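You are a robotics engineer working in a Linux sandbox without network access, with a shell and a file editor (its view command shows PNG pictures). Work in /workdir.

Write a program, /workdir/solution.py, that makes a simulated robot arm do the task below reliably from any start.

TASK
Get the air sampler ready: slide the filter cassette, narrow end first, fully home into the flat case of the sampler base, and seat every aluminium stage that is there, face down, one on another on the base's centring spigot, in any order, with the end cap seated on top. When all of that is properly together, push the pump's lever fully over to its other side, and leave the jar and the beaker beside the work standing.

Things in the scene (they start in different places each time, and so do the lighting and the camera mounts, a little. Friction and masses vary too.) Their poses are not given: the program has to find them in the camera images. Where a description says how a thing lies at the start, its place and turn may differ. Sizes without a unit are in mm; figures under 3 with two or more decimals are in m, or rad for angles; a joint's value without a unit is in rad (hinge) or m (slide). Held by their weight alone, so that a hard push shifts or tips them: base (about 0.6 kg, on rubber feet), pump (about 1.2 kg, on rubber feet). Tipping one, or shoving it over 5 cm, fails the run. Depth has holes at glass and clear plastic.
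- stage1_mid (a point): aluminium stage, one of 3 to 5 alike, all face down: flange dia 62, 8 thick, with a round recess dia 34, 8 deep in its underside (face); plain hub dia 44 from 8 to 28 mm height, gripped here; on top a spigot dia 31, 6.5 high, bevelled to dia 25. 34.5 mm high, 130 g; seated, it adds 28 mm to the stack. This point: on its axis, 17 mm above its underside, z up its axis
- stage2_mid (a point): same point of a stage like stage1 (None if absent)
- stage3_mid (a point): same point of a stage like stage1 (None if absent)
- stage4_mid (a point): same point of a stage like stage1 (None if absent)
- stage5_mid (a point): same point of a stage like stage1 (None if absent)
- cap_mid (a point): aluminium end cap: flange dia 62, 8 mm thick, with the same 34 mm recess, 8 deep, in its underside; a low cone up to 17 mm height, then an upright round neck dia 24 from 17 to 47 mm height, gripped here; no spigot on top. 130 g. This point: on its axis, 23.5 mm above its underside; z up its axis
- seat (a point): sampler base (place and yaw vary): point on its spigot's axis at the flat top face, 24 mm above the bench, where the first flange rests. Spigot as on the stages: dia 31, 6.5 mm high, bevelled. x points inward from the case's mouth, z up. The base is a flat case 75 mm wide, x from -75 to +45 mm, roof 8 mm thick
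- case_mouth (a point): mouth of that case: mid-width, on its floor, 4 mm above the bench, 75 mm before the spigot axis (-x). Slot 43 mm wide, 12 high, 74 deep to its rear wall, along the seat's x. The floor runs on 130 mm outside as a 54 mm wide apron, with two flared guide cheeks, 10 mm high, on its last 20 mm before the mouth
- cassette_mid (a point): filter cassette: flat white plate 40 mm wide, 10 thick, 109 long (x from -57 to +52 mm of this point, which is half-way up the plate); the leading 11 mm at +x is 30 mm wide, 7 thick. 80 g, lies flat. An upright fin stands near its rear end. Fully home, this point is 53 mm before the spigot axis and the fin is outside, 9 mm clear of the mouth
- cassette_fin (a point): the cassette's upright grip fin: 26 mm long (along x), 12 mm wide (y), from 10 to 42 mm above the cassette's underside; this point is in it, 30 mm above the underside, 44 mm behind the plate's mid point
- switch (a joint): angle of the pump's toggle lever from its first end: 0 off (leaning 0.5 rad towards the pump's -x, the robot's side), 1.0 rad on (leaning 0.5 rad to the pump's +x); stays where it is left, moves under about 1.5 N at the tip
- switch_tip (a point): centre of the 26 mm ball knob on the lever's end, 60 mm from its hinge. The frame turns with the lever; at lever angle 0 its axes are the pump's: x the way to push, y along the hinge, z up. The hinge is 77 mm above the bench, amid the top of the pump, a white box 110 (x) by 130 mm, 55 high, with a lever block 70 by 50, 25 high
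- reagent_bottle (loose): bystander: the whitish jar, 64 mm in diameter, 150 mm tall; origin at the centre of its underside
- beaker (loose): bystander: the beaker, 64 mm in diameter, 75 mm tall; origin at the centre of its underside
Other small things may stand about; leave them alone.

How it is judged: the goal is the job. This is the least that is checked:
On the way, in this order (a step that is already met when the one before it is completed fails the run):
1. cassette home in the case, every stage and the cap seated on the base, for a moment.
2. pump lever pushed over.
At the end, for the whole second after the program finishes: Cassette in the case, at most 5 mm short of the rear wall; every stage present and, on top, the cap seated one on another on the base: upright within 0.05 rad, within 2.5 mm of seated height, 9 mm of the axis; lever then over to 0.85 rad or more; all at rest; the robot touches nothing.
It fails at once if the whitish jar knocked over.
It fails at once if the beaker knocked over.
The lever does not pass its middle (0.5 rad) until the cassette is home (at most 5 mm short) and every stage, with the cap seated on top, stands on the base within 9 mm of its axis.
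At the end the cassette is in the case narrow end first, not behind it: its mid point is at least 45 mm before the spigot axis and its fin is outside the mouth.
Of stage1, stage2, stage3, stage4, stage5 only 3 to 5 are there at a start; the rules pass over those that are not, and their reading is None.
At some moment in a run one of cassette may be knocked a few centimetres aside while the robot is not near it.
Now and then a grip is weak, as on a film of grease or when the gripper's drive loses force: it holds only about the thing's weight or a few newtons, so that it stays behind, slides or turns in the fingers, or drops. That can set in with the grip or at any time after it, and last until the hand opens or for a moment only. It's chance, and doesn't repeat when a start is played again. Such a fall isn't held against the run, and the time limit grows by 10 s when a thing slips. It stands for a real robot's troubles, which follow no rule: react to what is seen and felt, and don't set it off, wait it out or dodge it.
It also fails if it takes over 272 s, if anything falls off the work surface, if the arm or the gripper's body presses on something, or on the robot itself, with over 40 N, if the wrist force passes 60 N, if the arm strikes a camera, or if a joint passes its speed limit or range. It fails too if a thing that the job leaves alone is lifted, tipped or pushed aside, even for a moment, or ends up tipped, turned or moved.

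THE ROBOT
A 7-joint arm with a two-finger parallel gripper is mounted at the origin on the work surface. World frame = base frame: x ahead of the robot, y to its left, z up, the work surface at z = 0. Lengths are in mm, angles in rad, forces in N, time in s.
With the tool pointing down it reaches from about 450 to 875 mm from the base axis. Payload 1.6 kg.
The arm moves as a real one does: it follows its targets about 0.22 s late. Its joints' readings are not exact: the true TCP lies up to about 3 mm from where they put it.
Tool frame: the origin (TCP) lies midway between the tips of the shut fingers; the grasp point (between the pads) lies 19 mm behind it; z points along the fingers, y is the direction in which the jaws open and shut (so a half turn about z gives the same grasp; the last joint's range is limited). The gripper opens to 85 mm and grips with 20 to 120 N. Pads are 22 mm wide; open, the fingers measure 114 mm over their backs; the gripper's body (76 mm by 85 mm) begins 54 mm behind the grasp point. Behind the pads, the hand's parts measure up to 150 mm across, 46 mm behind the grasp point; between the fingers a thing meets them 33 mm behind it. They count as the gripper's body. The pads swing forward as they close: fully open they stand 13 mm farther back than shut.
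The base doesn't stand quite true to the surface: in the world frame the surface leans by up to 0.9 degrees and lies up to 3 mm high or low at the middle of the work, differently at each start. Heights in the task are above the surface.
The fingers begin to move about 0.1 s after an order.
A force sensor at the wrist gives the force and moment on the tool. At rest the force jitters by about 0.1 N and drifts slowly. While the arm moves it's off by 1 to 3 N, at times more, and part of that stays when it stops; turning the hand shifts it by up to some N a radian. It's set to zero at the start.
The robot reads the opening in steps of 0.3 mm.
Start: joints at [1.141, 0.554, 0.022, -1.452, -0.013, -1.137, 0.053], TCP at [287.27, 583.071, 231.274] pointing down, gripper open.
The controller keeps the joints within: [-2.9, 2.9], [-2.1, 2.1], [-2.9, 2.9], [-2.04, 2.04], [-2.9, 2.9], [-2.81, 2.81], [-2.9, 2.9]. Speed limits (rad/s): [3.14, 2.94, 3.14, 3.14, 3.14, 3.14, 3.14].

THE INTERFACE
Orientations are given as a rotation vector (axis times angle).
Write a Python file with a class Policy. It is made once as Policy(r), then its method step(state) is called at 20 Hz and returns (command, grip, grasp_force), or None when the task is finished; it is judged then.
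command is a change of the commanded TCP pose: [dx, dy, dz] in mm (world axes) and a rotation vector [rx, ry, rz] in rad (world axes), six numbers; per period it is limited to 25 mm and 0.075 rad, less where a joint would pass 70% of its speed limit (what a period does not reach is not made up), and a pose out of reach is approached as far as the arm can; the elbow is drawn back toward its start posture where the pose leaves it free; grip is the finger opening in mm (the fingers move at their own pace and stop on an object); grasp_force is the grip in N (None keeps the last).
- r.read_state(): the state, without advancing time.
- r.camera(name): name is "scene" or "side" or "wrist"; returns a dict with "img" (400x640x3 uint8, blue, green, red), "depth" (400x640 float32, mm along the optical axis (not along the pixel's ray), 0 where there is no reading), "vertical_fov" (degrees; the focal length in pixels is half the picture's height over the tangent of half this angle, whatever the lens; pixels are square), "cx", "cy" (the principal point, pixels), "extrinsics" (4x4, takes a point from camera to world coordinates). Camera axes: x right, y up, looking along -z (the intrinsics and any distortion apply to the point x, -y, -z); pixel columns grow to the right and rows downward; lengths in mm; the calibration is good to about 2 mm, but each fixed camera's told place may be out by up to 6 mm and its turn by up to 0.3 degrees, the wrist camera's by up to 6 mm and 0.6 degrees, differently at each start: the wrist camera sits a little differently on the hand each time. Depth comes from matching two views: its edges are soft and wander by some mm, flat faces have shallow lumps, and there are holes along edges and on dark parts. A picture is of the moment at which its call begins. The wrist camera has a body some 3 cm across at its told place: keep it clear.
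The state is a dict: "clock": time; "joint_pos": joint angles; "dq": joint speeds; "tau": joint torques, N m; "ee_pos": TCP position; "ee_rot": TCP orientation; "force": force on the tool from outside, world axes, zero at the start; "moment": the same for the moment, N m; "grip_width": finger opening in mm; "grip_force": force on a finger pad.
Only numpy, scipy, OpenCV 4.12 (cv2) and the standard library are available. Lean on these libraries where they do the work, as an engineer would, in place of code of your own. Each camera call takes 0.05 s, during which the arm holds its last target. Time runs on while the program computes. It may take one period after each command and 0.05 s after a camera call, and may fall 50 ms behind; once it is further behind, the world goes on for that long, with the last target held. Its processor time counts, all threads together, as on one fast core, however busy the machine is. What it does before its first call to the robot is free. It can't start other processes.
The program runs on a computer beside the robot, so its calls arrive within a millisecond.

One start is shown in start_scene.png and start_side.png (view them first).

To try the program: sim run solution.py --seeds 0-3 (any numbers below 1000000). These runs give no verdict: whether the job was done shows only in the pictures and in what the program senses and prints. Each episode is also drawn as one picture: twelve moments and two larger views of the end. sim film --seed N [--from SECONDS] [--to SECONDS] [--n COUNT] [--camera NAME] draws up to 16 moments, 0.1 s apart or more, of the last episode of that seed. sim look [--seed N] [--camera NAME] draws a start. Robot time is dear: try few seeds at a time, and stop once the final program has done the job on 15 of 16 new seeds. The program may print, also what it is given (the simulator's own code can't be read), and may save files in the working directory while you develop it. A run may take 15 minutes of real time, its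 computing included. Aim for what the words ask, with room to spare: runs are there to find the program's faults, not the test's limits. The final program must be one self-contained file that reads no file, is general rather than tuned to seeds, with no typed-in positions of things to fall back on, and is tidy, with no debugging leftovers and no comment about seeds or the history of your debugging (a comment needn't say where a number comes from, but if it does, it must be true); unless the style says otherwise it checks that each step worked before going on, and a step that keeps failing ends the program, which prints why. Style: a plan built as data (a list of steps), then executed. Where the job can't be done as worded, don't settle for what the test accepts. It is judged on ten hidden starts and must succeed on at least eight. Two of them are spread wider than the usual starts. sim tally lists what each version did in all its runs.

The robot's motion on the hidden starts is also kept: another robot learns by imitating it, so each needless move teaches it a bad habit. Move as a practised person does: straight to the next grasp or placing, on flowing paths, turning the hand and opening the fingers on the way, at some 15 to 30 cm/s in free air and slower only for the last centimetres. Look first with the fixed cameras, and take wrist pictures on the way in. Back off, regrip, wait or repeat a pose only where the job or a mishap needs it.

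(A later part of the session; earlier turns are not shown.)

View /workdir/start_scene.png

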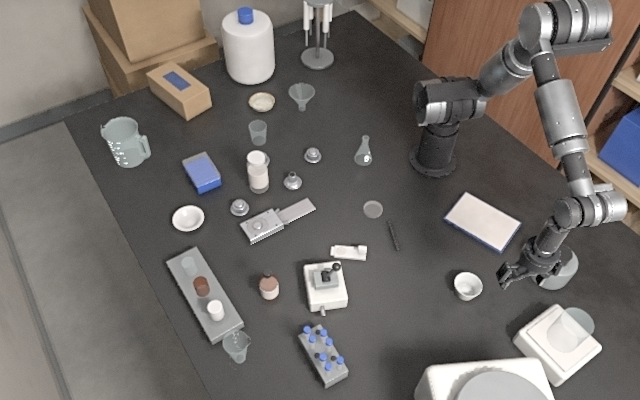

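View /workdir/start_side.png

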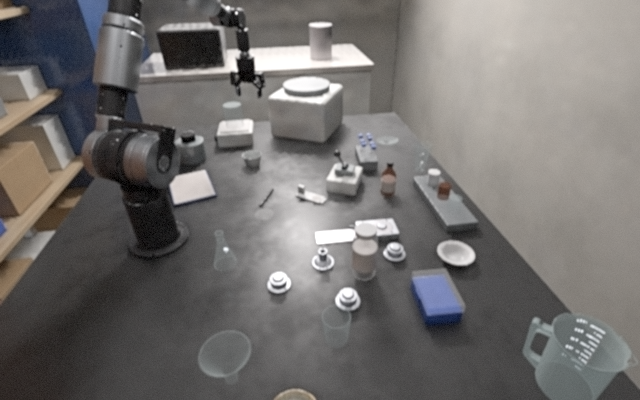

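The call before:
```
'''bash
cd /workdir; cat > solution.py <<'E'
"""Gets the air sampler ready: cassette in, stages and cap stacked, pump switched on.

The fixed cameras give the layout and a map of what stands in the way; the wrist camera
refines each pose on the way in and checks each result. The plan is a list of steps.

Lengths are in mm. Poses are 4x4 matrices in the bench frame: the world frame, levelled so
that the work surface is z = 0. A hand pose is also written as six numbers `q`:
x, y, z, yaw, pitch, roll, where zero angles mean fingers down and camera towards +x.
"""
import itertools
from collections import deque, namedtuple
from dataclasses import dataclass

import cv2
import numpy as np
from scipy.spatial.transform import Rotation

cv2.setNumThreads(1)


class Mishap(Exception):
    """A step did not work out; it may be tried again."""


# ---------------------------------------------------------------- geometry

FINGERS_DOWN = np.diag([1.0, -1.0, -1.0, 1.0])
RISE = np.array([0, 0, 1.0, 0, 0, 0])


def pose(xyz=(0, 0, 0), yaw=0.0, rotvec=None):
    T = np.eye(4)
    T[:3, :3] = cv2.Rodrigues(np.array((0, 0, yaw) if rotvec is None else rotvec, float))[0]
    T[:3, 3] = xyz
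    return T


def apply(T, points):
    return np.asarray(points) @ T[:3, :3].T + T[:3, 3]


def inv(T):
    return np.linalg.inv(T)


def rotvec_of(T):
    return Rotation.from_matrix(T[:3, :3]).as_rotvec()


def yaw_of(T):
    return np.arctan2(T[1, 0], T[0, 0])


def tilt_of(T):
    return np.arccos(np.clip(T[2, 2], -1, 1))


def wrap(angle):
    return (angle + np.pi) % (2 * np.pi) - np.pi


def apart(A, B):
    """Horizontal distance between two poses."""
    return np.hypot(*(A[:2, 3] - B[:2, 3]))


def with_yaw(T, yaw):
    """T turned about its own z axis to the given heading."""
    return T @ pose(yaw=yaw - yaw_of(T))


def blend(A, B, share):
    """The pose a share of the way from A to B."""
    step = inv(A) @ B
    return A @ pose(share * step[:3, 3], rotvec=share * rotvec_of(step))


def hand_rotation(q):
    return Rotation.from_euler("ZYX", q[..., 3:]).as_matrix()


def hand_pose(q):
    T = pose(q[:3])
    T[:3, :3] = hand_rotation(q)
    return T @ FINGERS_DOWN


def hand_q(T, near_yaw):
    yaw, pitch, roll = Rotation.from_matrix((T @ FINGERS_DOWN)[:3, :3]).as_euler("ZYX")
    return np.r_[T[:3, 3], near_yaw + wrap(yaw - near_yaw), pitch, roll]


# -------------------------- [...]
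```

View /workdir/a.png

```text
0 1.18 0.018 6 pumpyaw 0.62 cas yaw 2.50 pitch -0.00 reach 449 459 j7 -2.07 cl 91 | s 0.1 0.1 0.00 c29/132; s 1.4 1.4 0.30 c16/120; s -0.1 -0.1 0.00 c26/137; s -0.2 -0.2 0.00 c27/136; s -1.9 -1.9 0.15 c16/121; c -0.2 -0.2 0.00 c71/137; 
1 1.01 0.020 6 pumpyaw -0.30 cas yaw -0.68 pitch 0.20 reach 534 401 j7 1.41 cl 104 | s 2.1 2.1 0.15 c16/68; s 0.2 0.2 0.00 c66/40; s 0.2 0.2 0.00 c52/40; s 0.2 0.2 0.00 c52/40; s 0.6 0.6 0.00 c27/42; c -1.5 -1.5 0.00 c16/86; 
2 1.05 0.017 6 pumpyaw -0.67 cas yaw 1.70 pitch 0.40 reach 591 521 j7 -1.06 cl 5 | s -0.3 -0.3 0.00 c69/30; s -0.3 -0.3 0.00 c33/30; s -0.5 -0.5 0.00 c24/31; c -0.9 -0.9 0.00 c20/48; s -0.3 -0.3 0.00 c43/30; s -0.6 -0.6 0.00 c32/36; 
3 1.14 0.019 6 pumpyaw -0.55 cas yaw 1.73 pitch 0.35 reach 639 547 j7 -1.29 cl 19 | s 0.1 0.1 0.00 c32/25; s 1.3 1.3 0.15 c8/38; s -0.4 -0.4 0.00 c30/29; s -0.8 -0.8 0.00 c31/38; s 1.0 1.0 0.00 c30/43; c -0.7 -0.7 0.00 c35/39; 
4 0.98 0.020 4 pumpyaw 0.18 cas yaw 3.17 pitch -0.00 reach 592 512 j7 -2.86 cl 99 | s -0.2 0.9 0.00 c41/24; s -0.2 0.9 0.00 c106/24; c -0.2 0.9 0.00 c26/28; s 0.9 0.9 0.15 c19/33; 
5 1.00 0.018 5 pumpyaw -0.28 cas yaw 0.36 pitch -0.00 reach 458 538 j7 0.23 cl 80 | s -0.1 0.5 0.00 c53/32; c 1.1 1.1 0.00 c22/44; s -0.1 0.5 0.00 c53/32; s -0.1 0.5 0.00 c52/32; s -0.1 0.5 0.00 c52/32; 
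6 1.03 0.019 6 pumpyaw 0.06 cas yaw 0.66 pitch 0.20 reach 568 447 j7 -0.02 cl 67 | s 0.7 0.7 0.00 c31/34; s -0.0 0.4 0.00 c34/31; s 1.3 1.3 0.30 c8/31; s -0.0 0.4 0.00 c38/31; s -0.0 0.4 0.00 c14/31; c -0.0 0.4 0.00 c40/33; 
7 1.02 0.020 6 pumpyaw 0.05 cas yaw -1.17 pitch -0.20 reach 476 444 j7 1.97 cl 9 | s -0.1 -0.1 0.00 c51/40; s -0.1 -0.1 0.00 c73/40; s -3.1 -2.2 0.30 c18/61; c -0.1 -0.1 0.00 c27/72; s 0.5 0.5 0.00 c29/41; s -2.2 -2.2 0.30 c14/61; 
8 0.93 0.021 5 pumpyaw -0.58 cas yaw 0.41 pitch -0.00 reach 541 450 j7 0.10 cl 36 | s 0.1 0.1 0.00 c79/37; s 0.1 0.1 0.00 c45/37; s 0.1 0.1 0.00 c56/37; s -0.2 -0.0 0.00 c13/38; c 0.1 0.1 0.00 c58/37; 
9 1.07 0.020 5 pumpyaw 0.13 cas yaw -0.07 pitch 0.10 reach 514 455 j7 0.65 cl 82 | s -0.2 -0.2 0.00 c29/70; s 1.9 1.9 0.30 c19/106; s 0.1 0.1 0.00 c58/72; s 0.1 0.1 0.00 c109/72; c 0.1 0.1 0.00 c31/75; 
10 0.92 0.023 4 pumpyaw 0.33 cas yaw -0.15 pitch -0.00 reach 493 505 j7 0.76 cl 71 | s -0.1 -0.1 0.00 c53/42; s -0.6 -0.6 0.00 c17/42; c -0.1 -0.1 0.00 c50/44; s -0.1 -0.1 0.00 c53/42; 
11 0.85 0.021 4 pumpyaw -0.12 cas yaw 1.68 pitch -0.00 reach 435 538 j7 -1.95 cl 43 | s 0.4 0.4 0.00 c18/31; s 0.7 0.7 0.00 c29/39; s 1.4 1.4 0.00 c18/28; c -0.2 -0.2 0.00 c50/32; 
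12 0.86 0.017 4 pumpyaw -0.12 cas yaw 1.99 pitch -0.00 reach 484 534 j7 -1.43 cl 29 | s -0.1 0.6 0.00 c52/24; s 0.9 0.9 0.00 c31/24; s -0.1 0.6 0.00 c81/24; c -0.1 0.3 0.00 c28/24; 
13 0.90 0.017 5 pumpyaw -0.43 cas yaw -0.17 pitch 0.10 reach 496 449 j7 0.66 cl 37 | s -1.3 -1.3 0.00 c69/26; s -2.9 -2.6 0.15 c20/26; s -2.0 -2.6 0.30 c12/26; s -1.3 -1.3 0.00 c27/26; c -1.4 -1.4 0.00 c42/26; 
14 1.01 0.015 6 pumpyaw -0.11 cas yaw -0.96 pitch -0.10 reach 504 447 j7 1.44 cl 20 | s 0.2 1.4 0.00 c23/25; s 0.3 1.4 0.00 c30/25; s 0.2 1.4 0.00 c44/25; s 0.3 1.4 0.00 c39/25; c 0.3 1.4 0.00 c11/25; s 0.2 1.4 0.00 c13/25; 
15 0.97 0.020 4 pumpyaw -0.32 cas yaw -1.08 pitch -0.00 reach 460 555 j7 1.33 cl 95 | s -0.2 -0.2 0.00 c126/39; s -0.2 -0.2 0.00 c47/39; c -2.0 -2.0 0.30 c20/60; s -1.4 -1.4 0.00 c27/40; 
16 0.94 0.019 5 pumpyaw 0.47 cas yaw -2.43 pitch 0.30 reach 448 498 j7 2.54 cl 36 | s -2.8 -2.5 0.30 c20/56; s -0.1 -0.1 0.00 c38/49; s -0.2 -0.2 0.00 c21/49; s -0.1 -0.1 0.00 c38/49; c -2.2 -2.2 0.30 c17/67; 
17 1.03 0.018 6 pumpyaw 0.13 cas yaw 0.55 pitch 0.15 reach 552 447 j7 0.01 cl 84 | s 0.2 0.2 0.00 c28/76; s -0.1 -0.1 0.00 c22/72; c -0.1 -0.1 0.00 c33/72; s -1.0 -1.0 0.00 c23/55; s -0.1 -0.1 0.00 c16/72; s -0.1 -0.1 0.00 c37/72; 
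18 1.02 0.024 6 pumpyaw -0.16 cas yaw -2.58 pitch 0.35 reach 515 502 j7 3.18 cl 16 | s -0.2 -0.2 0.00 c68/68; s -1.4 -1.4 0.30 c20/77; s -0.2 -0.2 0.00 c28/68; s -0.5 -0.5 0.00 c26/71; s -0.2 -0.2 0.00 c25/68; c -0.2 -0.2 0.00 c32/76; 
19 0.98 0.021 6 pumpyaw -0.07 cas yaw 0.94 pitch 0.15 reach 503 445 j7 -0.15 cl 158 | c -0.2 -0.2 0.00 c38/67; s 0.7 0.7 0.00 c28/69; s -0.2 -0.2 0.00 c29/67; s -0.2 -0.2 0.00 c27/67; s -0.2 -0.2 0.00 c29/67; s -0.2 -0.2 0.00 c43/67; 
20 0.87 0.021 5 pumpyaw 0.02 cas yaw 2.99 pitch -0.00 reach 485 530 j7 -2.67 cl 87 | s -0.8 -0.9 0.00 c13/29; s -0.9 -0.9 0.00 c17/29; s -0.0 0.4 0.00 c42/32; s -0.0 0.4 0.00 c42/32; c -0.0 0.3 0.00 c68/26; 
21 1.07 0.027 5 pumpyaw -0.09 cas yaw -1.54 pitch 0.15 reach 540 447 j7 2.12 cl 34 | s -0.4 -0.4 0.00 c30/42; s -0.1 -0.1 0.00 c86/62; s 1.7 1.7 0.15 c15/79; c -0.1 -0.1 0.00 c95/62; s 0.6 0.6 0.00 c26/53; 
22 0.85 0.016 4 pumpyaw 0.29 cas yaw 2.69 pitch -0.10 reach 473 472 j7 -2.40 cl 51 | s -0.2 -0.2 0.00 c29/60; s 1.1 1.1 0.15 c15/43; s -1.3 -1.3 0.30 c15/80; c 0.1 0.1 0.00 c46/70; 
23 0.79 0.018 4 pumpyaw 0.29 cas yaw 1.53 pitch 0.40 reach 571 456 j7 -1.29 cl 52 | s -0.0 0.1 0.00 c17/28; s -0.2 0.1 0.00 c31/28; s -0.2 0.1 0.00 c76/28; c -0.2 0.1 0.00 c65/28;
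```

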